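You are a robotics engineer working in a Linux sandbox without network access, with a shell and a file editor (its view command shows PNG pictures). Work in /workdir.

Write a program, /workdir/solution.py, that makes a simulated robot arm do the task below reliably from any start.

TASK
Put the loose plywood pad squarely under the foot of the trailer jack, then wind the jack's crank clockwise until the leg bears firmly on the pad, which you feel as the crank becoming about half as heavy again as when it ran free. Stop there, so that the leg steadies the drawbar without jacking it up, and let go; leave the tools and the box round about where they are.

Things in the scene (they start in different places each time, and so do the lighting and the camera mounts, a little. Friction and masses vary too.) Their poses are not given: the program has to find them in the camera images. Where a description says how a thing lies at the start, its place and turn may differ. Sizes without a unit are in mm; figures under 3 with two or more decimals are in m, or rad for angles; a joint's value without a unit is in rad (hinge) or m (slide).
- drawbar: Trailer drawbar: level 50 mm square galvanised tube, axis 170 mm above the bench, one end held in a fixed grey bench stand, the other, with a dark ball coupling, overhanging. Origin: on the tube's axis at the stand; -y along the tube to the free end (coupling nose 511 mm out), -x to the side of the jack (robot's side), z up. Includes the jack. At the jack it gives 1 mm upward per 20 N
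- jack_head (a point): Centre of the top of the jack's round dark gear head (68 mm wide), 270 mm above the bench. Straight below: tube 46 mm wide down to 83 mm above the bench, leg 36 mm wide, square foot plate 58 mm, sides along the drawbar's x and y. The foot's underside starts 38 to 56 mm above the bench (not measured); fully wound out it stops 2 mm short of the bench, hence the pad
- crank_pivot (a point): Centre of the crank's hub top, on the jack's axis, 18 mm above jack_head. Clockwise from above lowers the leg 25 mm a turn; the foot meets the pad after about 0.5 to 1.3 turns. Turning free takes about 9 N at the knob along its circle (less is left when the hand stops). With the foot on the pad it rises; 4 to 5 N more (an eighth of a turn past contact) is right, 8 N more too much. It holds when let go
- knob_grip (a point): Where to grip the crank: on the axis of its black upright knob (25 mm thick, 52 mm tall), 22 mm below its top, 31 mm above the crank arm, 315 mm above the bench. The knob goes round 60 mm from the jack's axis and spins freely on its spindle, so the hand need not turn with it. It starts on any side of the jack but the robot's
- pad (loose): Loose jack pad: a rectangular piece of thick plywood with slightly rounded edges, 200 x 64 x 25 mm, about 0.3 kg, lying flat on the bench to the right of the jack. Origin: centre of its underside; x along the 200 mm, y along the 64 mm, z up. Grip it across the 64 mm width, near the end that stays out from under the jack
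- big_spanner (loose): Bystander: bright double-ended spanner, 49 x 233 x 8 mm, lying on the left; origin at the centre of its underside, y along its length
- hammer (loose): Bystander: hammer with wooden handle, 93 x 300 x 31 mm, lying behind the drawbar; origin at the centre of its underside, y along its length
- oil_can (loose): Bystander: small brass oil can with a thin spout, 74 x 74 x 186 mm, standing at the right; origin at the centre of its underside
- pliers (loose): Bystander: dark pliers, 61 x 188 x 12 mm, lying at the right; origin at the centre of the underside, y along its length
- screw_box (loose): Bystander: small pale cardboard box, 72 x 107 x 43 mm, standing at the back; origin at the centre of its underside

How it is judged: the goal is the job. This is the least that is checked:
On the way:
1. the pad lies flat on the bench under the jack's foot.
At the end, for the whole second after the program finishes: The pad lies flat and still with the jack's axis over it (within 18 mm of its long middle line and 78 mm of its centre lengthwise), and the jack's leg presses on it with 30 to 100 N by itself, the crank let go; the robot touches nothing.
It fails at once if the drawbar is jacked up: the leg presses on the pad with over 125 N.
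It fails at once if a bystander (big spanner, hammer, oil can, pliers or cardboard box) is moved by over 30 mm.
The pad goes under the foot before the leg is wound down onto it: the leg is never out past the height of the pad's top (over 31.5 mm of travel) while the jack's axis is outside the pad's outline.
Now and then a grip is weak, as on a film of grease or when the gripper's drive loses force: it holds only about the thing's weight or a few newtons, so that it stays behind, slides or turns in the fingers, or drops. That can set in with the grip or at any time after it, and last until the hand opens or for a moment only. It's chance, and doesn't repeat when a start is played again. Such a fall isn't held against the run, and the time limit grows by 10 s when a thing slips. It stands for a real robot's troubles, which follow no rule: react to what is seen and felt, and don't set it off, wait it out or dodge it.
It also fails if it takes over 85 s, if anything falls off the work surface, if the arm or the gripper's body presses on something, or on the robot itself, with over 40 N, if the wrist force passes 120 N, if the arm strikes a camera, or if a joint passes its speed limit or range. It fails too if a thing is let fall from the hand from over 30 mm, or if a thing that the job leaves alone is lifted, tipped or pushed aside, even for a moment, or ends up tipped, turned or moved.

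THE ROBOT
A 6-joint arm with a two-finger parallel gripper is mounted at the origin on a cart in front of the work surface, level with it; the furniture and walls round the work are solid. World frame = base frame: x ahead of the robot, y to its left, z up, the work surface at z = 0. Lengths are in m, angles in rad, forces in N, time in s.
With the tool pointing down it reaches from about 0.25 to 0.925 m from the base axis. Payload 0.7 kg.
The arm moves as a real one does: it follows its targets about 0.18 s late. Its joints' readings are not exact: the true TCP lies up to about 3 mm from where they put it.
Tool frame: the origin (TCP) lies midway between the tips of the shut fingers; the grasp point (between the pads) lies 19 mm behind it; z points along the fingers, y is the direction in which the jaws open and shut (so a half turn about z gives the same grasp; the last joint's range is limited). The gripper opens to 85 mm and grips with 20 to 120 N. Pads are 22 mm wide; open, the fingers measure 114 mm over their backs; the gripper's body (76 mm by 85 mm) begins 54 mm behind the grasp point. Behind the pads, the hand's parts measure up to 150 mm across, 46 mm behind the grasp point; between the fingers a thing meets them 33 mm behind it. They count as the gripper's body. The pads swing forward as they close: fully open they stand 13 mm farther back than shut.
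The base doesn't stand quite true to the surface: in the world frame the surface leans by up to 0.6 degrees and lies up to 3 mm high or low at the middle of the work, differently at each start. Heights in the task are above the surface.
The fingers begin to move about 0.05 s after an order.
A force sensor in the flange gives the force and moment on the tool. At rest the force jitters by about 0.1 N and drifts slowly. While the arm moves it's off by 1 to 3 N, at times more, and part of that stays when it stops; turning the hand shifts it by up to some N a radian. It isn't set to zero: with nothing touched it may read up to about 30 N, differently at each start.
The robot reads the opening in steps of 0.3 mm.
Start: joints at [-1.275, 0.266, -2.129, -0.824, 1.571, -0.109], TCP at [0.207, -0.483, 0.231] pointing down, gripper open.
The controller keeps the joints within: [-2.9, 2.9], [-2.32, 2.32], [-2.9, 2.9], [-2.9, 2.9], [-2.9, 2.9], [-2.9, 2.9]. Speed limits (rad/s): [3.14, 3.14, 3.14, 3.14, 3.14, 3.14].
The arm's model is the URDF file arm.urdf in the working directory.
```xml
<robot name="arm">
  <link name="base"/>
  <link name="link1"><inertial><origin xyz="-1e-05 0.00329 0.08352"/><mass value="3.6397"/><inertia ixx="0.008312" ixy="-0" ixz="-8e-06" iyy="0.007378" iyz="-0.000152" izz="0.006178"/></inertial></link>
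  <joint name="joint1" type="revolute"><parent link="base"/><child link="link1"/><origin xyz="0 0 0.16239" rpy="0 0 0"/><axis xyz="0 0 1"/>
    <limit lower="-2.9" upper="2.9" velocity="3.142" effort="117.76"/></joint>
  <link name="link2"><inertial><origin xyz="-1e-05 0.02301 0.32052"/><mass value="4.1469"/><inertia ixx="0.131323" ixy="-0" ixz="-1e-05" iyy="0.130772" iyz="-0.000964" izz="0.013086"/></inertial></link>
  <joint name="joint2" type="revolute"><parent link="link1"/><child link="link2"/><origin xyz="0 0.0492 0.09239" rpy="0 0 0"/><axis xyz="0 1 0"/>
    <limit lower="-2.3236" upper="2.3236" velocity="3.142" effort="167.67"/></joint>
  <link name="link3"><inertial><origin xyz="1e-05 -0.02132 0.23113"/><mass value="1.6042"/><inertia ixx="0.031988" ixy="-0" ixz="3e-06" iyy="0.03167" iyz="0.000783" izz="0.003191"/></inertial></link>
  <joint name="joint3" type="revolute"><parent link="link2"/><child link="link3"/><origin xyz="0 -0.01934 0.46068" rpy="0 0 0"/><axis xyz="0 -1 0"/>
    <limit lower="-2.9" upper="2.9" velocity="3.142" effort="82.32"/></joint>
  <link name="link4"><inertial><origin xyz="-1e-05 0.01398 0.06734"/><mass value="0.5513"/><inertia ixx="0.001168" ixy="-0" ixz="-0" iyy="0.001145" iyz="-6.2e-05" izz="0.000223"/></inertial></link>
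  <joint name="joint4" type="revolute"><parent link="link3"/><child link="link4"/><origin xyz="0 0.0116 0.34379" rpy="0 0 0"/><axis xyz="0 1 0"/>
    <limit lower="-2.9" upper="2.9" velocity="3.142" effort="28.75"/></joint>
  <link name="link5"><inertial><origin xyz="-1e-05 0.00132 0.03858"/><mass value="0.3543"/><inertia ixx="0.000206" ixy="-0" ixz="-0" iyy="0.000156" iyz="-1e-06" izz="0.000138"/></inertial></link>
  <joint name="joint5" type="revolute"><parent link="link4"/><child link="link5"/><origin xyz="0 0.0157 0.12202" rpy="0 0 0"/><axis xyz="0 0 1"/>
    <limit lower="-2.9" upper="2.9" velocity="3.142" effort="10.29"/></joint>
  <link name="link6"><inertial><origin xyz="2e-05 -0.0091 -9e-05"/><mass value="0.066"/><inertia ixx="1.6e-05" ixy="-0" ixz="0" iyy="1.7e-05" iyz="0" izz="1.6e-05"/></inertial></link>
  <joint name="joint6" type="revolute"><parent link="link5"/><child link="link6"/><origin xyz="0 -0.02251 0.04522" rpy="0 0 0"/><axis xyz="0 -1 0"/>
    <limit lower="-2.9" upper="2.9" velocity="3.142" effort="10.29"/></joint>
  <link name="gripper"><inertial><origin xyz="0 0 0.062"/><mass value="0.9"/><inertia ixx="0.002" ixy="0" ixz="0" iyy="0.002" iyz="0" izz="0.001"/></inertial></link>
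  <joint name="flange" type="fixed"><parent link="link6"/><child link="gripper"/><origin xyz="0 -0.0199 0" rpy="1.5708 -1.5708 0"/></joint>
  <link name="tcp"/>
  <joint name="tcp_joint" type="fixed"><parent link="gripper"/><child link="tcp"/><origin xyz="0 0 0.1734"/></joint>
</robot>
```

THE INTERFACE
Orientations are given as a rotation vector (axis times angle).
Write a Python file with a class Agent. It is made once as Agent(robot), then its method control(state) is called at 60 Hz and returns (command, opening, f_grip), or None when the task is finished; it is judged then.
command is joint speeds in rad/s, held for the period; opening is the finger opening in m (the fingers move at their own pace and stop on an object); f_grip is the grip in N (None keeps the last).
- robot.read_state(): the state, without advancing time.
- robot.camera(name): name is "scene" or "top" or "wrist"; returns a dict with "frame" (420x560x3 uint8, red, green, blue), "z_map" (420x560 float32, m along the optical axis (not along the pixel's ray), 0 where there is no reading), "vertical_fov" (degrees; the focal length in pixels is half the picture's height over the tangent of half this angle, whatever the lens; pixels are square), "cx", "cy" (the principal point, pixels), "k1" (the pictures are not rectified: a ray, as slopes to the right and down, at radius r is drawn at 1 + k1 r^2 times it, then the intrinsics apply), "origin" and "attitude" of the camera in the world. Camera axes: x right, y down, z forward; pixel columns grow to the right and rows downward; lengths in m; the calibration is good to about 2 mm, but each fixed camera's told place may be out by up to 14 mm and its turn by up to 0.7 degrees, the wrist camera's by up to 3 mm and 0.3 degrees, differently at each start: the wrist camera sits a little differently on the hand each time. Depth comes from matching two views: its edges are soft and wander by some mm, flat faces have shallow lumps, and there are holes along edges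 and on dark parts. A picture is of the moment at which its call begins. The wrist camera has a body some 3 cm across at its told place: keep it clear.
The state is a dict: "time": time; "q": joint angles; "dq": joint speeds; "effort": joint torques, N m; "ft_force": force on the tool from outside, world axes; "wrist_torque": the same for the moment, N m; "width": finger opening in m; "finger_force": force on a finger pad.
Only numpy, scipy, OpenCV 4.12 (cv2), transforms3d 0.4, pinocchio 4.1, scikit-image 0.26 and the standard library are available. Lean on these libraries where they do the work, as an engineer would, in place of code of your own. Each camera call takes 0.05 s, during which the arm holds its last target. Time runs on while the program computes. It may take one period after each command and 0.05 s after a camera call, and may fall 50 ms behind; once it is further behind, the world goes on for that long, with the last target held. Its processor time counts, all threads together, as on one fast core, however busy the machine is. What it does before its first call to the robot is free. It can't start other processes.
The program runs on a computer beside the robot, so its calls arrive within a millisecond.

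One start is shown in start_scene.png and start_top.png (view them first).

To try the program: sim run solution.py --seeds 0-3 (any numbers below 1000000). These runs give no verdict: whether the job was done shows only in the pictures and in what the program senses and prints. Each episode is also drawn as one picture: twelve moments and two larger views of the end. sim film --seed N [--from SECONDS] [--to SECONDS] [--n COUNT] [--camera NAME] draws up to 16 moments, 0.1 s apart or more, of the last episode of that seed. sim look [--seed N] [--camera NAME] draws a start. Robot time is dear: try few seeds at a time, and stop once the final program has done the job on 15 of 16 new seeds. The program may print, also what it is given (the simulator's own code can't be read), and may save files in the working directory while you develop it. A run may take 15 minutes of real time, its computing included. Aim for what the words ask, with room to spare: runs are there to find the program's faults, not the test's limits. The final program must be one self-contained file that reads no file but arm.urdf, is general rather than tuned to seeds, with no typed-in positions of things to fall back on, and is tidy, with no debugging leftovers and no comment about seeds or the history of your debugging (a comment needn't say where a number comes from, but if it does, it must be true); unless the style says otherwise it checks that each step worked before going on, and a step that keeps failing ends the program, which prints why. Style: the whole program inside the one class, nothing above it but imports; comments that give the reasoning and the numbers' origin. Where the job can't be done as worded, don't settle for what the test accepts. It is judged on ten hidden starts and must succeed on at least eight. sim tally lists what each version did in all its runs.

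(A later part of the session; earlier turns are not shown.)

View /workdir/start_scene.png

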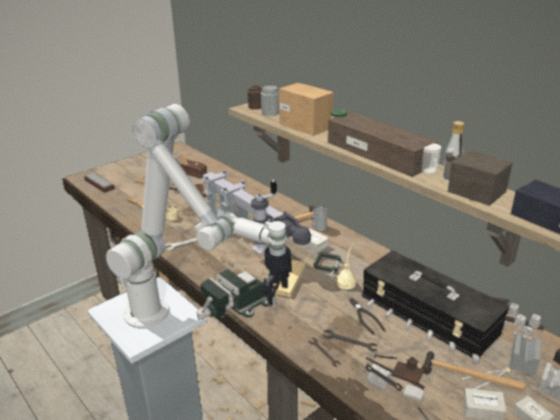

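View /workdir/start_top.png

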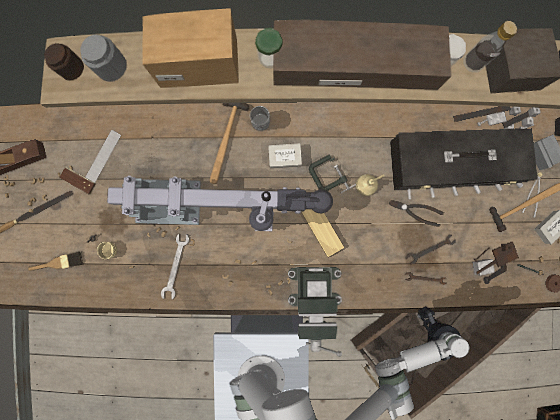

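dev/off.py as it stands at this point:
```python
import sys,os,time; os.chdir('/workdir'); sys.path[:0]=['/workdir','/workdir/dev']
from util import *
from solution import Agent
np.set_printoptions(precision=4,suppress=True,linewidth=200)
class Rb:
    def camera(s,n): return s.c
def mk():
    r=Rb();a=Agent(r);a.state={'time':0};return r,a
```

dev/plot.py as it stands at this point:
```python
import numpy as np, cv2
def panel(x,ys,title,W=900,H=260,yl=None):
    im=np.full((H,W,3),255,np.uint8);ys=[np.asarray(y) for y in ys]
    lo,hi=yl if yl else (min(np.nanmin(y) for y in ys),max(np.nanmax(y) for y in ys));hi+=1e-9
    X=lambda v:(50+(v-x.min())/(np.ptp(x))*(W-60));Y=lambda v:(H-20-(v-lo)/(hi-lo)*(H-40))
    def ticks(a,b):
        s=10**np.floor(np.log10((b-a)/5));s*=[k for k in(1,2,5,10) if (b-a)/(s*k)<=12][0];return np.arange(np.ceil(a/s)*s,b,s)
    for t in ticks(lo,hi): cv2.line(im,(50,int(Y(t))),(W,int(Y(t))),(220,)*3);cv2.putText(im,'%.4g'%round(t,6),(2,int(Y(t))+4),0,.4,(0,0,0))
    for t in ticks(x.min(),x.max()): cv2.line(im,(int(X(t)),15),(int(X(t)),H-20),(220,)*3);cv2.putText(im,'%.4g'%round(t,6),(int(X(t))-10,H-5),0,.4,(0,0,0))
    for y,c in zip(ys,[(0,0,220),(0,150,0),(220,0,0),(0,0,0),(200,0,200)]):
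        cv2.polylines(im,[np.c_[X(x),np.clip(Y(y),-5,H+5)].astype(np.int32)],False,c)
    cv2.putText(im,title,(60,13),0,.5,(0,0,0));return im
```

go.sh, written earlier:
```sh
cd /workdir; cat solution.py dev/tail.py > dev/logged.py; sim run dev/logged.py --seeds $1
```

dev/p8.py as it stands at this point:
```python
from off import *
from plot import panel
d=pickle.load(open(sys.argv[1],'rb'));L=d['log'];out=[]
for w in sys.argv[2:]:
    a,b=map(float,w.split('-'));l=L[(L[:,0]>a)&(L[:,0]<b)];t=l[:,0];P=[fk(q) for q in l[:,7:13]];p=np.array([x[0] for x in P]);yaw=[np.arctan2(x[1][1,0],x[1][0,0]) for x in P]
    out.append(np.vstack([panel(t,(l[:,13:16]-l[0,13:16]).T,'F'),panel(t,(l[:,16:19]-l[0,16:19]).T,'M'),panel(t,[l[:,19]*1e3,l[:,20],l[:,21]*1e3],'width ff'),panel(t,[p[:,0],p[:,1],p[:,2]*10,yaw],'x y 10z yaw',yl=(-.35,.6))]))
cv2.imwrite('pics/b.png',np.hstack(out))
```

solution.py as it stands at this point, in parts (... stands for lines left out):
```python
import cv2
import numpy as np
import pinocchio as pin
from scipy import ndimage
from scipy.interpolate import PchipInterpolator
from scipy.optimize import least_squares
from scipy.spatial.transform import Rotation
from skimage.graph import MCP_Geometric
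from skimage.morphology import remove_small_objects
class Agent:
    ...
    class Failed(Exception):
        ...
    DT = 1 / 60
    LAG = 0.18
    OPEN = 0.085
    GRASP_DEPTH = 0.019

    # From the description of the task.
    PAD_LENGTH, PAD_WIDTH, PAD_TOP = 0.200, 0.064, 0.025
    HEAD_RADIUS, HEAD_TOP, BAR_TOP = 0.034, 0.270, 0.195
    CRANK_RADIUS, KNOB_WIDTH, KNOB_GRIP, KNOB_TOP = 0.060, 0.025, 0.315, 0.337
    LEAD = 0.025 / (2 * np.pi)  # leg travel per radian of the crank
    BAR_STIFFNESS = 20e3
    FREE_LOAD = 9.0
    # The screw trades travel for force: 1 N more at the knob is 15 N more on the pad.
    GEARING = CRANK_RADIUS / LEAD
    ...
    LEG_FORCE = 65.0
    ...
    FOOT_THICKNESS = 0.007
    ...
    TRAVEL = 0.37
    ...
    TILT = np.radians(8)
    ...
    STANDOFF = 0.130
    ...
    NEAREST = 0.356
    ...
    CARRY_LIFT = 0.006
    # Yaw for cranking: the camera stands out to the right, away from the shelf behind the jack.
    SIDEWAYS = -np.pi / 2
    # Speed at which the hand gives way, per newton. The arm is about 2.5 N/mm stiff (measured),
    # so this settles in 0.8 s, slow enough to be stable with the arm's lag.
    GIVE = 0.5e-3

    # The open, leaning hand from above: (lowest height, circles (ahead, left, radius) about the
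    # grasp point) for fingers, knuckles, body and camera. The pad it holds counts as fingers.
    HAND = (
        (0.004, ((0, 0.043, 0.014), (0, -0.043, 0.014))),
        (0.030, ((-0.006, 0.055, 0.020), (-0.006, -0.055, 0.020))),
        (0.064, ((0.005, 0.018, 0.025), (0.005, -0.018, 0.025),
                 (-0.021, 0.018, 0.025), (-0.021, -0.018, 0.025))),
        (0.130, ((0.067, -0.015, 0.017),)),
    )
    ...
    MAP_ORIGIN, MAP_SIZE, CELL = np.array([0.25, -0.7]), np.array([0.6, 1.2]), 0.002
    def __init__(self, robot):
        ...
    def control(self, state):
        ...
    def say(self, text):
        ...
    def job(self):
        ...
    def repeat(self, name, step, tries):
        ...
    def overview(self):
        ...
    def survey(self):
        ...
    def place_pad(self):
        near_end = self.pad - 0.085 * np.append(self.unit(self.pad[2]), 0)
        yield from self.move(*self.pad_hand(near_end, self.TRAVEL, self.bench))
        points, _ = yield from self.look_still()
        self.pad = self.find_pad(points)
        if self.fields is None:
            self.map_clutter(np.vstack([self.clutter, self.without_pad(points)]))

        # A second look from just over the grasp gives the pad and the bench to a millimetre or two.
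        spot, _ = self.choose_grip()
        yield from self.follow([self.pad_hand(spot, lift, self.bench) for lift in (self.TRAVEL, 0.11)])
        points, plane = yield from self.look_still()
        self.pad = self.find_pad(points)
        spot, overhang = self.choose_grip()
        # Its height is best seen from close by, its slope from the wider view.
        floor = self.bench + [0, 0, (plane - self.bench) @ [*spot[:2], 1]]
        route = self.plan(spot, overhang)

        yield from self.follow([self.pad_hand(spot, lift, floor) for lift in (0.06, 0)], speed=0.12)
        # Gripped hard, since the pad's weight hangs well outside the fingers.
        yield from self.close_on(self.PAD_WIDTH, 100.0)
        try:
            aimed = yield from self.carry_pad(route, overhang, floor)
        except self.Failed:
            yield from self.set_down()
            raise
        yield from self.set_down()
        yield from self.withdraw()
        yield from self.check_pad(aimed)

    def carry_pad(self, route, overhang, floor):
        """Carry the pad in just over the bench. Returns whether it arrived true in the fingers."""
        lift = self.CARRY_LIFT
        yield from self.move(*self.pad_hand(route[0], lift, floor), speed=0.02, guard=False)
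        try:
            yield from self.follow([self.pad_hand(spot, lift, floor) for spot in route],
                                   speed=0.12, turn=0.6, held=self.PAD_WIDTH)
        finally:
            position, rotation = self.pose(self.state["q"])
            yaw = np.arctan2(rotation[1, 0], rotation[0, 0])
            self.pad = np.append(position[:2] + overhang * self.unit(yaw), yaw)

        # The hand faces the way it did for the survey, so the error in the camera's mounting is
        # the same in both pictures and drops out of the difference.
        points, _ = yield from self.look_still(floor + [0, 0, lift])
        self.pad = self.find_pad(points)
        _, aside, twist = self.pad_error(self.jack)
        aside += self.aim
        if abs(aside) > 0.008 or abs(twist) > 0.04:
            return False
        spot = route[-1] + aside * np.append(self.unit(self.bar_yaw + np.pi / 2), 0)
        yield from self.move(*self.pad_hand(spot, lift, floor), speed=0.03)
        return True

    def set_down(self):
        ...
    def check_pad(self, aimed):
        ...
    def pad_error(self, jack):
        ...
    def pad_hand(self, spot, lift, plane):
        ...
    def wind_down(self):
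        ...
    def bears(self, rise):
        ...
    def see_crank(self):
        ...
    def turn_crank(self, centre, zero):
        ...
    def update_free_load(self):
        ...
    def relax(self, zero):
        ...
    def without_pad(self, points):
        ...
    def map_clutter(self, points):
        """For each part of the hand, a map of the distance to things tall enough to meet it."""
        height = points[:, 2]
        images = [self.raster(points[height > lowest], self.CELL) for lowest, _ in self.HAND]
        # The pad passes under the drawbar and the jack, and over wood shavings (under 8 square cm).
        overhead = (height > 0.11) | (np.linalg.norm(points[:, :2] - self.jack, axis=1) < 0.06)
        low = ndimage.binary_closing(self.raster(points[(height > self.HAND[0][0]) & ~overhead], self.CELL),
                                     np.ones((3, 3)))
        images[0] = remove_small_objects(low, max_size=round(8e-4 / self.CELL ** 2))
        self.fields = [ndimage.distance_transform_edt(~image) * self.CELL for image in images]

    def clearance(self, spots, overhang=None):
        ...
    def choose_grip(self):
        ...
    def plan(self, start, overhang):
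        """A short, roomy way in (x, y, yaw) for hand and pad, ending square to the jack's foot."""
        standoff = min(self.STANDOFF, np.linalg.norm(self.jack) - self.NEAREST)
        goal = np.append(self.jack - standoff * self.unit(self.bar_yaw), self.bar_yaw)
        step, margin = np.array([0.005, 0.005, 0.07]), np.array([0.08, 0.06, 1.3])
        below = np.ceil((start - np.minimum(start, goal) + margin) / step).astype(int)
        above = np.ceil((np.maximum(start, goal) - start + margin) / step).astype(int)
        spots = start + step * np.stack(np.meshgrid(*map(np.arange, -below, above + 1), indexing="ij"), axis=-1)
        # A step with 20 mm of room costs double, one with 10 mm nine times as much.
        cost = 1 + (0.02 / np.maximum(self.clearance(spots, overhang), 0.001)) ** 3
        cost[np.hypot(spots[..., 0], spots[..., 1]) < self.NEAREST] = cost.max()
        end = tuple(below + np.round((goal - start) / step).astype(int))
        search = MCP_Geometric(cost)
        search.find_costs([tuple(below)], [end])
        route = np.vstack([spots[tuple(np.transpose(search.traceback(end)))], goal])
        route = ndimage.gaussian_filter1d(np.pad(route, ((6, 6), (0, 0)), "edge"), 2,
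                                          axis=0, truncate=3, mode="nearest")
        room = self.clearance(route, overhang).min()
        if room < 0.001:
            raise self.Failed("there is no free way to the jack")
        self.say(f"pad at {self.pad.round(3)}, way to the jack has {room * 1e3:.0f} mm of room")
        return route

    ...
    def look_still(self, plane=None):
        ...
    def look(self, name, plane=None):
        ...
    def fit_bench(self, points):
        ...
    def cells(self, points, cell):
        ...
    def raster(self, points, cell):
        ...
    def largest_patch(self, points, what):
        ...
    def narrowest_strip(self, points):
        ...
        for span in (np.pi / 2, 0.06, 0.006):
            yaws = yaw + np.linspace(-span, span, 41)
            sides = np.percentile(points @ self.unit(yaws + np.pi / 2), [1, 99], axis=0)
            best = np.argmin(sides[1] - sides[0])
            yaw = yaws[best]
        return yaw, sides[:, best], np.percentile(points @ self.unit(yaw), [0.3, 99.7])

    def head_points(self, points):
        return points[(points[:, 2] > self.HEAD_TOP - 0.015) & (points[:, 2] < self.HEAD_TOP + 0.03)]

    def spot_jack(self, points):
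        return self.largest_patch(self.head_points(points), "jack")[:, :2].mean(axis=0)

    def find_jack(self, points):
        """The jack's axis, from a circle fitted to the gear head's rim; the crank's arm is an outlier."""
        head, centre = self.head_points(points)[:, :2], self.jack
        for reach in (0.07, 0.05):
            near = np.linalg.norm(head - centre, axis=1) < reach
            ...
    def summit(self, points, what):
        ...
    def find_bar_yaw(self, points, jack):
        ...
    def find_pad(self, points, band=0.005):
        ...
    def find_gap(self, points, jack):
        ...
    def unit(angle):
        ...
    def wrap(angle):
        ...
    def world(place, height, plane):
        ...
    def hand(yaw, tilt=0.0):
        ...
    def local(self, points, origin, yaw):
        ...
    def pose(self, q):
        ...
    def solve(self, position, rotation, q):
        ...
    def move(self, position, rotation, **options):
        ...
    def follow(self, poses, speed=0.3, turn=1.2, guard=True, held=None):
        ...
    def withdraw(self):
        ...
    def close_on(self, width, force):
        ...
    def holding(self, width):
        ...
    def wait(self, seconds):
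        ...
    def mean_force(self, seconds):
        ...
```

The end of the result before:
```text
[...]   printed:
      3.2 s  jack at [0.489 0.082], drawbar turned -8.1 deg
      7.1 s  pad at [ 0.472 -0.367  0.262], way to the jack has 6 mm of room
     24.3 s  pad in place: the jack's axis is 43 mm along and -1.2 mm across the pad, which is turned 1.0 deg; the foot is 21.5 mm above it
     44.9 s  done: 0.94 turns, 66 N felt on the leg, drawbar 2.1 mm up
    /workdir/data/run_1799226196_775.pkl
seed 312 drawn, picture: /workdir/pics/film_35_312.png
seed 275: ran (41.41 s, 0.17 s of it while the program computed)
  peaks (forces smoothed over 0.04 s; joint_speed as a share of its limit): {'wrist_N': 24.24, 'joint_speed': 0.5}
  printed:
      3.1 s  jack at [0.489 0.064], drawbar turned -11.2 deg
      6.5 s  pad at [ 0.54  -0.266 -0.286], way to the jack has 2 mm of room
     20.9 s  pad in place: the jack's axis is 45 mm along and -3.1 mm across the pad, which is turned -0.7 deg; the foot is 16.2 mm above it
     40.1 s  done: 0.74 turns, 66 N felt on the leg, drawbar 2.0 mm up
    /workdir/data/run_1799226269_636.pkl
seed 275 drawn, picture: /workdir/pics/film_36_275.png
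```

```bash
cd /workdir; cat > dev/p11.py <<'E'
from off import *
from plot import panel
ims=[]
for f in sorted(glob.glob('data/run_*'))[-int(sys.argv[1]):]:
    d=pickle.load(open(f,'rb'));L=d['log'];r,a=mk();a.fields=d['fields'];l=L[(L[:,21]<.05)&(L[:,21]>.04)&(L[:,20]>5)]
    S=[];
    for q in l[:,7:13]:
        p,R=fk(q);S.append(np.r_[(p-.019*R[:,2])[:2],np.arctan2(R[1,0],R[0,0])])
    S=np.array(S);H=a.HAND;parts=[]
    for k in range(4):
        a.HAND=[(h,c if i==k else ()) for i,(h,c) in enumerate(H)];parts.append(a.clearance(S,.085 if k==0 else None)*1e3)
    F=l[:,13:16]-l[-100,13:16]
    ims.append(np.hstack([panel(l[:,0],F.T,f[-18:],yl=(-10,15),H=220),panel(l[:,0],parts,'pad(r) knuckle(g) body(b) cam(k)',yl=(-2,30),H=220)]))
cv2.imwrite('pics/a.png',np.vstack(ims))
E
python3 dev/p11.py 4
```

View /workdir/pics/a.png

View /workdir/pics/film_34_217.png

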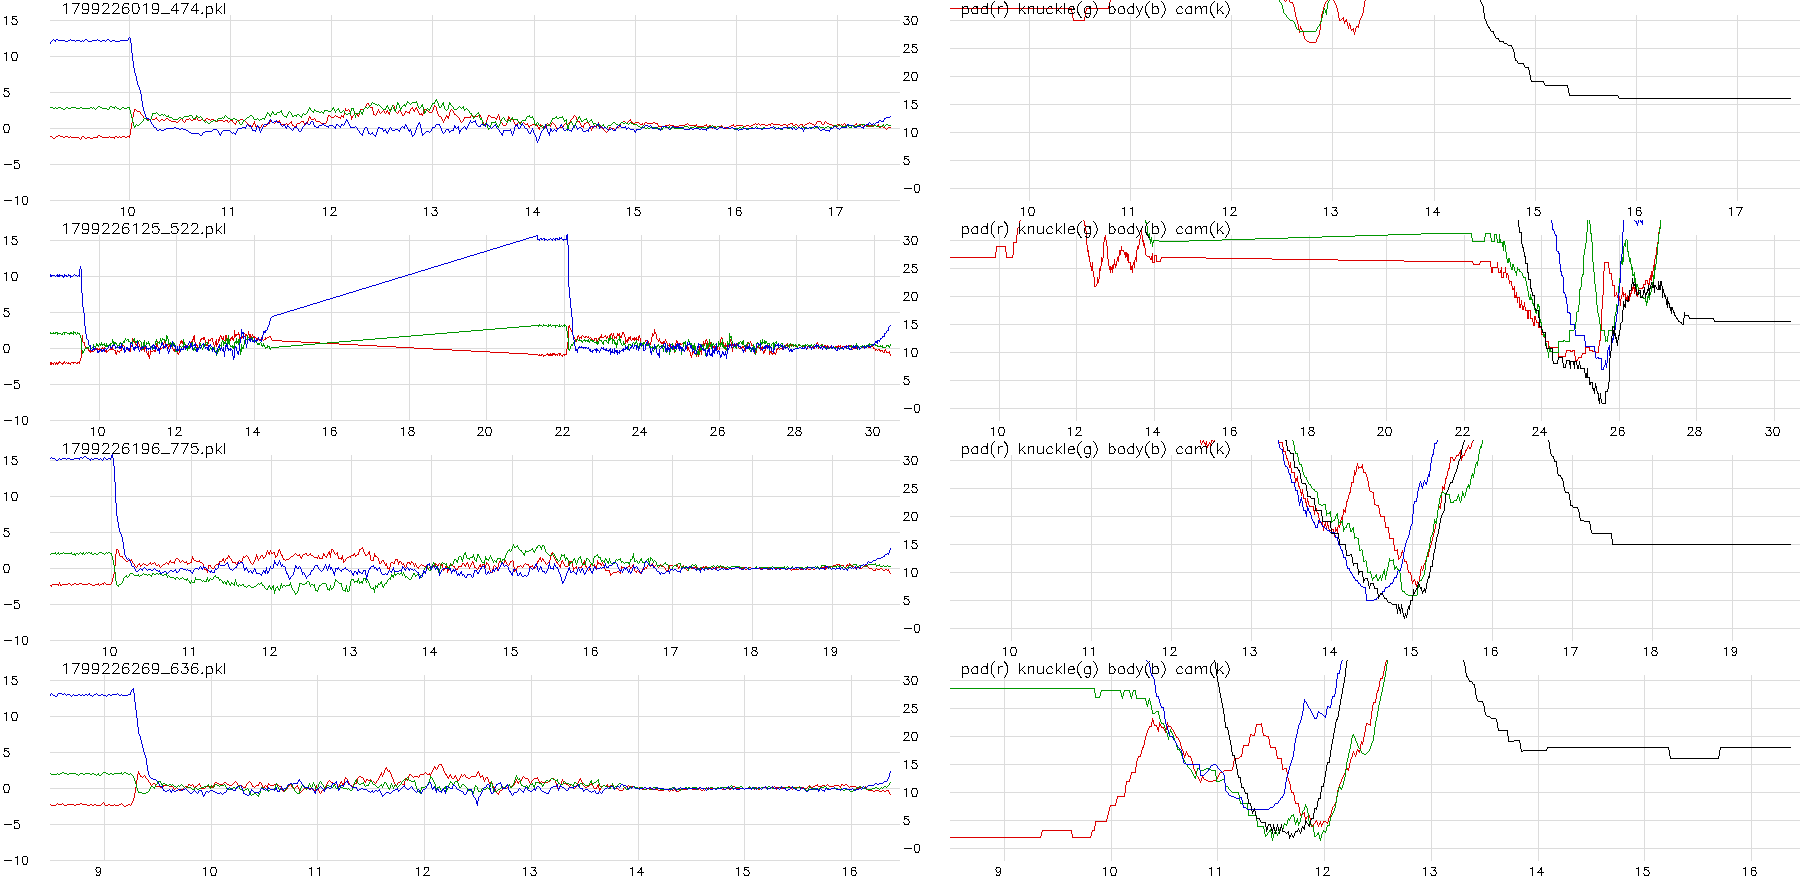

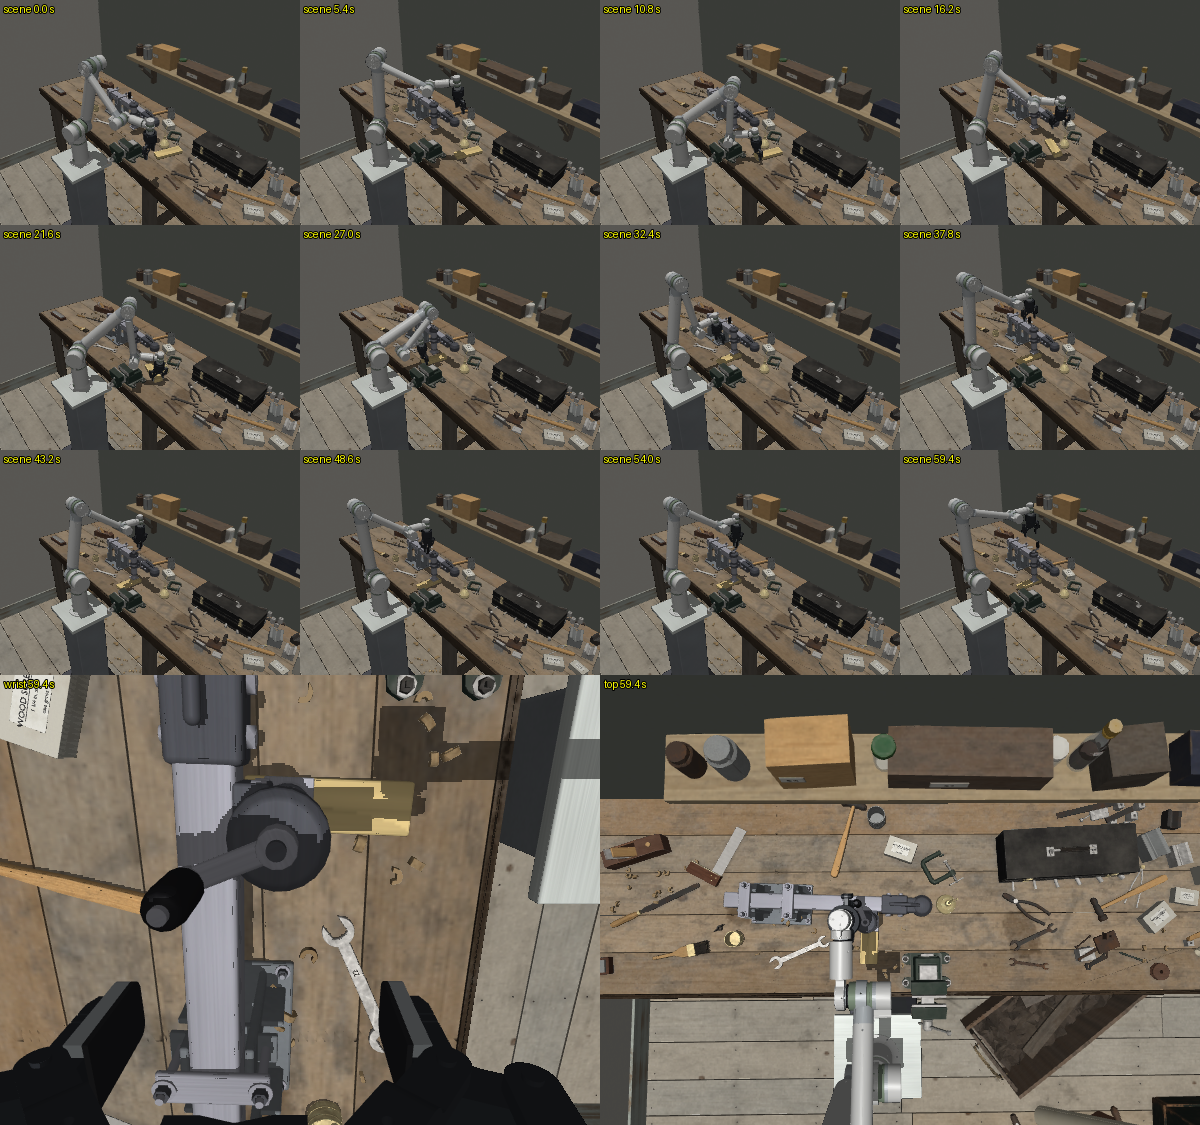

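```bash
cd /workdir; python3 - <<'E'
s=open('solution.py').read()
def rep(a,b):
    global s
    assert s.count(a)==1,a
    s=s.replace(a,b)
rep('''        room = self.clearance(route, overhang).min()
        if room < 0.001:
            raise self.Failed("there is no free way to the jack")
        self.say(f"pad at {self.pad.round(3)}, way to the jack has {room * 1e3:.0f} mm of room")
''','''        room = self.clearance(route, overhang)
        # The pad may well start close against something, as long as it is taken away from it.
        if room.min() < min(0.001, room[0] - 0.002):
            raise self.Failed("there is no free way to the jack")
        self.say(f"pad at {self.pad.round(3)}, way to the jack has {room.min() * 1e3:.0f} mm of room")
''')
rep('''        try:
            yield from self.follow([self.pad_hand(spot, lift, floor) for spot in route],
                                   speed=0.12, turn=0.6, held=self.PAD_WIDTH)
        finally:
''','''        # Down to half speed where there is under 10 mm of room: the arm then keeps closer to the way.
        pace = np.clip(self.clearance(route, overhang).min() / 0.010, 0.5, 1)
        try:
            yield from self.follow([self.pad_hand(spot, lift, floor) for spot in route],
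                                   speed=0.12 * pace, turn=0.6 * pace, held=self.PAD_WIDTH)
        finally:
            # Where to look for the pad next, whether it arrived or was lost on the way.
''')
rep('''        # The pad passes under the drawbar and the jack, and over wood shavings (under 8 square cm).
''','''        # The pad passes under the drawbar and the jack. Specks under 8 square cm are wood shavings.
''')
rep('''        step, margin = np.array([0.005, 0.005, 0.07])''','''        # Wide enough in yaw to pass lengthwise between things.
        step, margin = np.array([0.005, 0.005, 0.07])''')
rep('''    HEAD_RADIUS, HEAD_TOP, BAR_TOP''','''    HEAD_RADIUS, HEAD_TOP, BAR_TOP''')
rep('''        # Its height is best seen''','''        # The bench's height is best seen''')
rep('''    # The open, leaning hand from above: (lowest height, circles (ahead, left, radius) about the
    # grasp point) for fingers, knuckles, body and camera. The pad it holds counts as fingers.
''','''    # The open, leaning hand from above, worked out from its described sizes and the camera's told
    # place. For fingers, knuckles, body and camera: the least height of a thing that could meet
    # the part, and circles (ahead, left, radius) about the grasp point that cover it.
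''')
rep('''    def head_points(self, points):
        return points[(points[:, 2] > self.HEAD_TOP - 0.015) & (points[:, 2] < self.HEAD_TOP + 0.03)]

    def spot_jack(self, points):
''','''    def head_points(self, points):
        return points[(points[:, 2] > self.HEAD_TOP - 0.015) & (points[:, 2] < self.HEAD_TOP + 0.03)]

    def spot_jack(self, points):
        """Roughly where the jack is: nothing else that broad stands as high as its gear head."""
''')
open('solution.py','w').write(s)
E
awk 'length>120' solution.py; sim run solution.py --seeds 1000-1003; sim run solution.py --seeds 1004-1007
```

```text
seed 1000: ran (44.74 s, 0.16 s of it while the program computed)
  peaks (forces smoothed over 0.04 s; joint_speed as a share of its limit): {'wrist_N': 21.61, 'joint_speed': 0.49}
  printed:
      3.4 s  jack at [0.537 0.096], drawbar turned -2.0 deg
      7.3 s  pad at [ 0.498 -0.348 -0.132], way to the jack has 15 mm of room
     22.7 s  pad in place: the jack's axis is 43 mm along and -2.8 mm across the pad, which is turned 0.5 deg; the foot is 21.8 mm above it
     43.4 s  done: 0.95 turns, 66 N felt on the leg, drawbar 2.0 mm up
seed 1001: ran (44.44 s, 0.09 s of it while the program computed)
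  peaks (forces smoothed over 0.04 s; joint_speed as a share of its limit): {'wrist_N': 18.05, 'joint_speed': 0.49}
  printed:
      3.1 s  jack at [ 0.558 -0.014], drawbar turned 5.9 deg
      6.3 s  pad at [ 0.481 -0.296 -0.492], way to the jack has 12 mm of room
     20.0 s  pad in place: the jack's axis is 47 mm along and -2.6 mm across the pad, which is turned 0.8 deg; the foot is 28.8 mm above it
     43.1 s  done: 1.22 turns, 65 N felt on the leg, drawbar 2.0 mm up
seed 1002: ran (45.23 s, 0.22 s of it while the program computed)
  peaks (forces smoothed over 0.04 s; joint_speed as a share of its limit): {'wrist_N': 23.09, 'joint_speed': 0.5}
  printed:
      3.1 s  jack at [0.507 0.023], drawbar turned -0.7 deg
      6.7 s  pad at [ 0.499 -0.356 -0.008], way to the jack has 15 mm of room
     22.1 s  pad in place: the jack's axis is 47 mm along and -3.5 mm across the pad, which is turned 0.7 deg; the foot is 24.5 mm above it
     43.9 s  done: 1.06 turns, 65 N felt on the leg, drawbar 2.0 mm up
seed 1003: ran (51.37 s, 0.32 s of it while the program computed)
  peaks (forces smoothed over 0.04 s; joint_speed as a share of its limit): {'wrist_N': 18.85, 'joint_speed': 0.48}
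  printed:
      3.3 s  jack at [0.569 0.048], drawbar turned 9.1 deg
      7.1 s  pad at [ 0.491 -0.296  0.327], way to the jack has 16 mm of room
     12.8 s  placing the pad: the grip gave way
     17.5 s  pad at [ 0.537 -0.186  0.658], way to the jack has 18 mm of room
     30.6 s  pad in place: the jack's axis is 44 mm along and -3.4 mm across the pad, which is turned -0.5 deg; the foot is 18.7 mm above it
     50.0 s  done: 0.82 turns, 65 N felt on the leg, drawbar 2.0 mm up
seed 1000 drawn, picture: /workdir/pics/film_40_1000.png
seed 1001 drawn, picture: /workdir/pics/film_40_1001.png
seed 1002 drawn, picture: /workdir/pics/film_40_1002.png
seed 1003 drawn, picture: /workdir/pics/film_40_1003.png
4 run
seed 1004: ran (43.51 s, 0.16 s of it while the program computed)
  peaks (forces smoothed over 0.04 s; joint_speed as a share of its limit): {'wrist_N': 20.92, 'joint_speed': 0.49}
  printed:
      3.3 s  jack at [0.528 0.086], drawbar turned 2.9 deg
      6.8 s  pad at [ 0.514 -0.255  0.195], way to the jack has 9 mm of room
     21.5 s  pad in place: the jack's axis is 45 mm along and -0.8 mm across the pad, which is turned 0.1 deg; the foot is 21.8 mm above it
     42.2 s  done: 0.95 turns, 67 N felt on the leg, drawbar 1.9 mm up
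seed 1005: ran (43.36 s, 0.14 s of it while the program computed)
  peaks (forces smoothed over 0.04 s; joint_speed as a share of its limit): {'wrist_N': 21.0, 'joint_speed': 0.49}
  printed:
      3.3 s  jack at [0.53  0.085], drawbar turned -0.4 deg
      6.5 s  pad at [ 0.507 -0.18  -0.007], way to the jack has 11 mm of room
     20.5 s  pad in place: the jack's axis is 54 mm along and -2.8 mm across the pad, which is turned -0.8 deg; the foot is 23.9 mm above it
     42.0 s  done: 1.03 turns, 65 N felt on the leg, drawbar 2.0 mm up
seed 1006: ran (43.13 s, 0.2 s of it while the program computed)
  peaks (forces smoothed over 0.04 s; joint_speed as a share of its limit): {'wrist_N': 22.52, 'joint_speed': 0.5}
  printed:
      3.2 s  jack at [0.522 0.072], drawbar turned -2.3 deg
      7.0 s  pad at [ 0.49  -0.327  0.15 ], way to the jack has 17 mm of room
     22.2 s  pad in place: the jack's axis is 45 mm along and -3.6 mm across the pad, which is turned -0.5 deg; the foot is 17.8 mm above it
     41.8 s  done: 0.79 turns, 65 N felt on the leg, drawbar 2.1 mm up
seed 1007: ran (45.86 s, 0.16 s of it while the program computed)
  peaks (forces smoothed over 0.04 s; joint_speed as a share of its limit): {'wrist_N': 30.83, 'joint_speed': 0.5}
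  printed:
      3.4 s  jack at [0.493 0.132], drawbar turned -9.0 deg
      7.1 s  pad at [ 0.509 -0.334 -0.272], way to the jack has 15 mm of room
     24.2 s  pad in place: the jack's axis is 46 mm along and -1.5 mm across the pad, which is turned -0.9 deg; the foot is 20.7 mm above it
     44.5 s  done: 0.90 turns, 65 N felt on the leg, drawbar 2.1 mm up
seed 1004 drawn, picture: /workdir/pics/film_44_1004.png
seed 1005 drawn, picture: /workdir/pics/film_44_1005.png
seed 1006 drawn, picture: /workdir/pics/film_44_1006.png
seed 1007 drawn, picture: /workdir/pics/film_44_1007.png
4 run
```

```bash
cd /workdir; sim run solution.py --seeds 1008-1011; sim run solution.py --seeds 1012-1015
```

```text
seed 1008: ran (45.85 s, 0.18 s of it while the program computed)
  peaks (forces smoothed over 0.04 s; joint_speed as a share of its limit): {'wrist_N': 26.84, 'joint_speed': 0.49}
  printed:
      3.5 s  jack at [0.53  0.124], drawbar turned -3.6 deg
      7.3 s  pad at [ 0.533 -0.35  -0.226], way to the jack has 17 mm of room
     22.9 s  pad in place: the jack's axis is 45 mm along and -4.1 mm across the pad, which is turned 0.1 deg; the foot is 24.1 mm above it
     44.5 s  done: 1.05 turns, 65 N felt on the leg, drawbar 2.1 mm up
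seed 1009: ran (41.26 s, 0.23 s of it while the program computed)
  peaks (forces smoothed over 0.04 s; joint_speed as a share of its limit): {'wrist_N': 22.1, 'joint_speed': 0.5}
  printed:
      3.1 s  jack at [0.515 0.05 ], drawbar turned -1.3 deg
      6.5 s  pad at [ 0.524 -0.306 -0.562], way to the jack has 15 mm of room
     20.7 s  pad in place: the jack's axis is 46 mm along and -1.8 mm across the pad, which is turned -1.0 deg; the foot is 17.5 mm above it
     39.9 s  done: 0.78 turns, 65 N felt on the leg, drawbar 2.1 mm up
seed 1010: ran (42.3 s, 0.18 s of it while the program computed)
  peaks (forces smoothed over 0.04 s; joint_speed as a share of its limit): {'wrist_N': 20.37, 'joint_speed': 0.49}
  printed:
      3.1 s  jack at [0.545 0.019], drawbar turned 5.5 deg
      6.5 s  pad at [ 0.518 -0.283 -0.452], way to the jack has 8 mm of room
     21.8 s  pad in place: the jack's axis is 47 mm along and -0.3 mm across the pad, which is turned -0.9 deg; the foot is 17.0 mm above it
     41.0 s  done: 0.77 turns, 66 N felt on the leg, drawbar 2.2 mm up
seed 1011: ran (29.18 s, 1.13 s of it while the program computed)
  peaks (forces smoothed over 0.04 s; joint_speed as a share of its limit): {'wrist_N': 2.12, 'joint_speed': 0.38}
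  printed:
      3.2 s  jack at [0.46  0.081], drawbar turned -8.6 deg
      7.1 s  placing the pad: there is no free way to the jack
     11.0 s  placing the pad: there is no free way to the jack
     14.9 s  placing the pad: there is no free way to the jack
     18.7 s  placing the pad: there is no free way to the jack
     22.5 s  placing the pad: there is no free way to the jack
     26.4 s  placing the pad: there is no free way to the jack
     27.9 s  giving up: placing the pad failed 6 times
seed 1008 drawn, picture: /workdir/pics/film_48_1008.png
seed 1009 drawn, picture: /workdir/pics/film_48_1009.png
seed 1010 drawn, picture: /workdir/pics/film_48_1010.png
seed 1011 drawn, picture: /workdir/pics/film_48_1011.png
4 run
seed 1012: ran (43.35 s, 0.17 s of it while the program computed)
  peaks (forces smoothed over 0.04 s; joint_speed as a share of its limit): {'wrist_N': 43.35, 'joint_speed': 0.49}
  printed:
      3.4 s  jack at [0.582 0.075], drawbar turned 11.7 deg
      7.2 s  pad at [ 0.529 -0.278  0.477], way to the jack has 9 mm of room
     21.5 s  pad in place: the jack's axis is 44 mm along and -0.9 mm across the pad, which is turned -0.2 deg; the foot is 22.4 mm above it
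     42.0 s  done: 0.97 turns, 66 N felt on the leg, drawbar 2.0 mm up
seed 1013: ran (41.54 s, 0.17 s of it while the program computed)
  peaks (forces smoothed over 0.04 s; joint_speed as a share of its limit): {'wrist_N': 27.77, 'joint_speed': 0.48}
  printed:
      3.3 s  jack at [0.584 0.054], drawbar turned 3.9 deg
      6.9 s  pad at [ 0.494 -0.25   0.07 ], way to the jack has 10 mm of room
     20.0 s  pad in place: the jack's axis is 52 mm along and -2.5 mm across the pad, which is turned -0.7 deg; the foot is 19.2 mm above it
     40.2 s  done: 0.85 turns, 65 N felt on the leg, drawbar 2.2 mm up
seed 1014: ran (44.69 s, 0.16 s of it while the program computed)
  peaks (forces smoothed over 0.04 s; joint_speed as a share of its limit): {'wrist_N': 19.26, 'joint_speed': 0.48}
  printed:
      3.3 s  jack at [0.574 0.047], drawbar turned 8.2 deg
      6.8 s  pad at [ 0.508 -0.279 -0.141], way to the jack has 12 mm of room
     22.3 s  pad in place: the jack's axis is 45 mm along and -2.6 mm across the pad, which is turned -0.1 deg; the foot is 21.9 mm above it
     43.3 s  done: 0.96 turns, 65 N felt on the leg, drawbar 2.1 mm up
seed 1015: ran (53.73 s, 0.29 s of it while the program computed)
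  peaks (forces smoothed over 0.04 s; joint_speed as a share of its limit): {'wrist_N': 21.99, 'joint_speed': 0.49}
  printed:
      3.4 s  jack at [0.526 0.09 ], drawbar turned -3.0 deg
      7.1 s  pad at [ 0.505 -0.315 -0.318], way to the jack has 14 mm of room
      9.5 s  placing the pad: the fingers stopped at 64 mm with 12 N
     14.1 s  pad at [ 0.505 -0.317 -0.318], way to the jack has 14 mm of room
     28.7 s  pad in place: the jack's axis is 45 mm along and -4.0 mm across the pad, which is turned 1.3 deg; the foot is 29.1 mm above it
     52.4 s  done: 1.25 turns, 66 N felt on the leg, drawbar 2.1 mm up
seed 1012 drawn, picture: /workdir/pics/film_52_1012.png
seed 1013 drawn, picture: /workdir/pics/film_52_1013.png
seed 1014 drawn, picture: /workdir/pics/film_52_1014.png
seed 1015 drawn, picture: /workdir/pics/film_52_1015.png
4 run
```

```bash
cd /workdir; bash dev/go.sh 1012 | head -3; python3 dev/p1b.py 2>/dev/null; cat > dev/p12.py <<'E'
from off import *
from plot import panel
f=sorted(glob.glob('data/run_*'))[-1];L=pickle.load(open(f,'rb'))['log'];t=L[:,0];F=L[:,13:16]-L[200,13:16];i=np.linalg.norm(F,axis=1).argmax();print(t[i],F[i],L[i,19:22]);m=abs(t-t[i])<1.2
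A=np.vstack([panel(t,F.T,'F'),panel(t,[L[:,19]*1e3,L[:,20]],'width ff')]);B=np.vstack([panel(t[m],F[m].T,'F'),panel(t[m],[L[m,19]*1e3,L[m,20]],'width ff')])
cv2.imwrite('pics/a.png',np.hstack([A,B]))
ims=[]
for s in range(1000,1016):
    im=cv2.imread(sorted(glob.glob('pics/film_*_%d.png'%s))[0])[675:];im=np.hstack([im[:300,100:480],im[150:450,680:1080]]);im=cv2.resize(im,None,fx=.65,fy=.65,interpolation=cv2.INTER_AREA);cv2.putText(im,str(s),(3,18),0,.6,(0,255,255),2);ims.append(im)
cv2.imwrite('pics/b.png',np.vstack([np.hstack(ims[i:i+4]) for i in range(0,16,4)]))
E
python3 dev/p12.py
```

View /workdir/pics/a.png

View /workdir/pics/b.png

```text
seed 1012: ran (43.83 s, 0.18 s of it while the program computed)
  peaks (forces smoothed over 0.04 s; joint_speed as a share of its limit): {'wrist_N': 43.64, 'joint_speed': 0.49}
  printed:
26.1167 [-35.6503  -5.8003  28.6201] [ 0.0236 60.4136  0.015 ]
```

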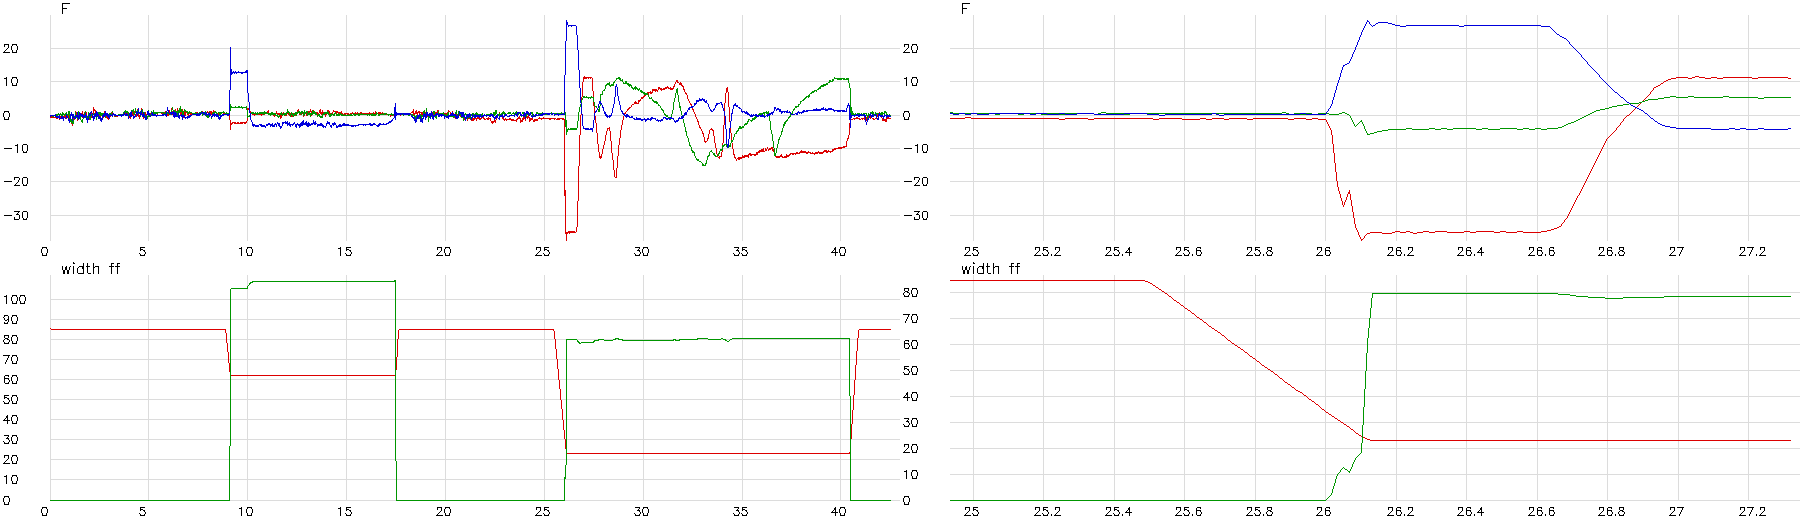

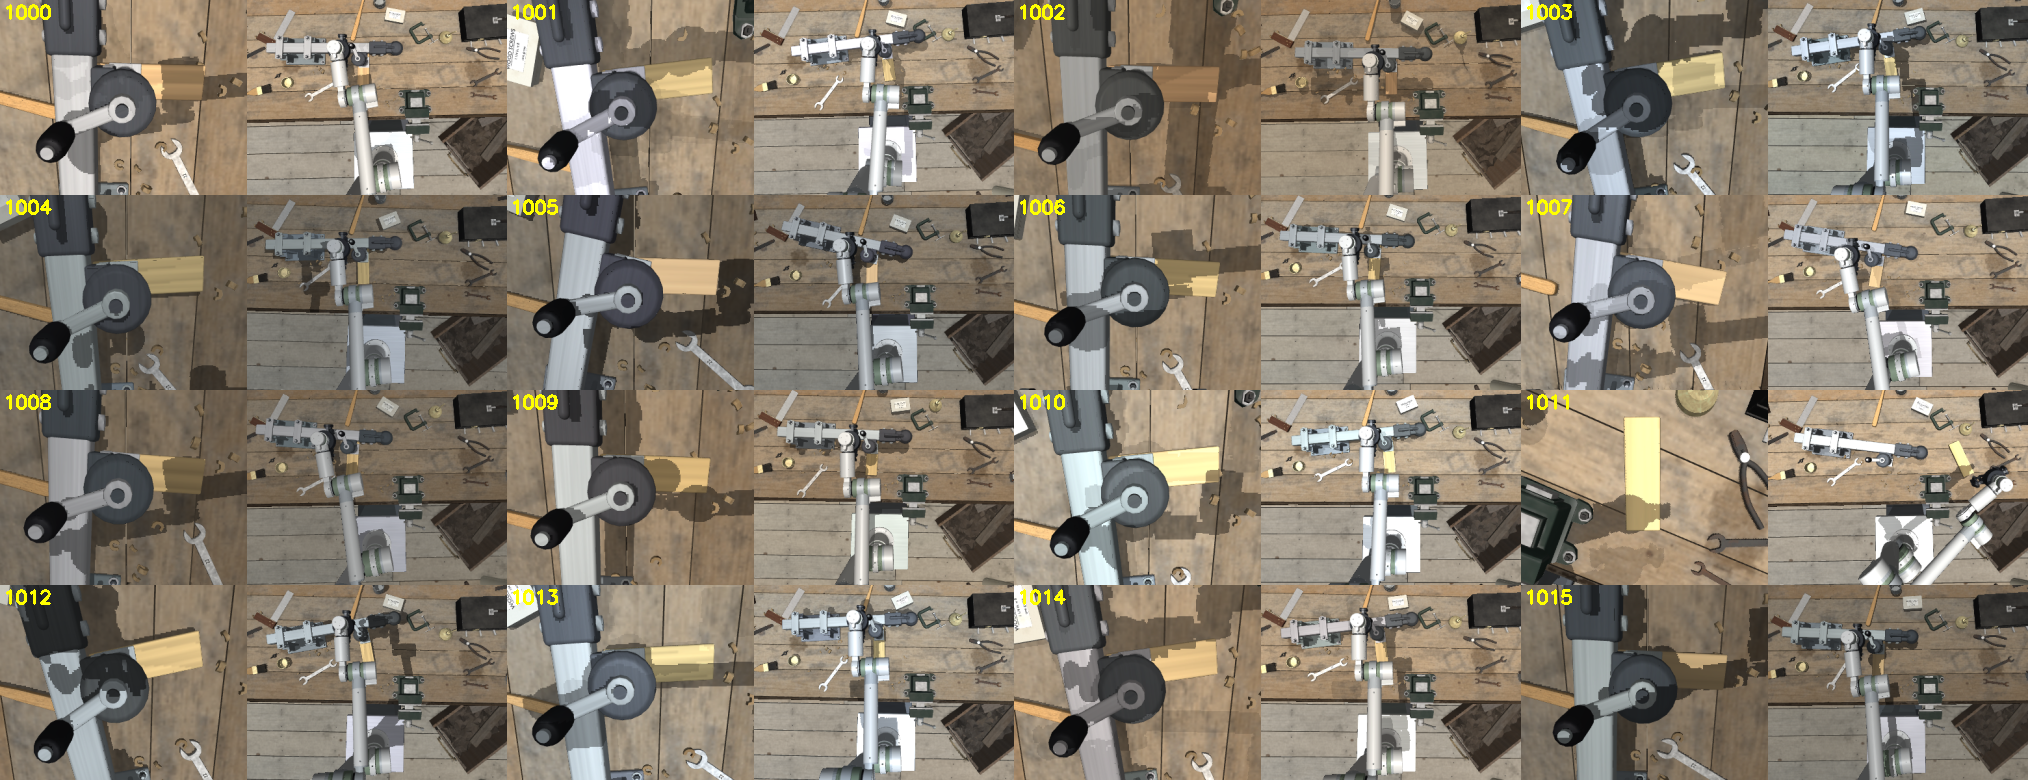

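```bash
cd /workdir; sim tally; rm -rf looks hard data dev __pycache__; ls; grep -n -i 'seed\|debug\|pickle\|open(' solution.py; wc -l solution.py
```

```text
version 1, dev/cap0.py: 2 runs, on seeds 0-1; peak wrist force 0 N, highest fall 0 mm, largest shift of a thing to be left alone 0 mm
version 2, dev/cap0.py: 18 runs, on seeds 2-11,217,242,260,274-275,279,291,312; peak wrist force 0 N, highest fall 0 mm, largest shift of a thing to be left alone 0 mm
version 3, dev/cap1.py: 1 runs, on seeds 0; peak wrist force 1 N, highest fall 0 mm, largest shift of a thing to be left alone 0 mm
version 4, dev/logged.py: 1 runs, on seeds 0; peak wrist force 20 N, highest fall 0 mm, largest shift of a thing to be left alone 0 mm
version 5, dev/exp.py: 1 runs, on seeds 5; peak wrist force 25 N, highest fall 0 mm, largest shift of a thing to be left alone 0 mm
version 6, dev/logged.py: 3 runs, on seeds 1-3; peak wrist force 22 N, highest fall 0 mm, largest shift of a thing to be left alone 0 mm
version 7, dev/exp.py: 2 runs, on seeds 4,6; peak wrist force 29 N, highest fall 2 mm, largest shift of a thing to be left alone 0 mm
version 8, dev/logged.py: 4 runs, on seeds 100-103; peak wrist force 23 N, highest fall 0 mm, largest shift of a thing to be left alone 0 mm
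version 9, dev/logged.py: 4 runs, on seeds 101,217,275,312; peak wrist force 26 N, highest fall 0 mm, largest shift of a thing to be left alone 0 mm
version 10, solution.py as it stands: 16 runs, on seeds 1000-1015; peak wrist force 43 N, highest fall 0 mm, largest shift of a thing to be left alone 0 mm
version 11, dev/logged.py: 1 runs, on seeds 1012; peak wrist force 44 N, highest fall 0 mm, largest shift of a thing to be left alone 0 mm
arm.urdf
pics
solution.py
start_scene.png
start_top.png
694 solution.py
```

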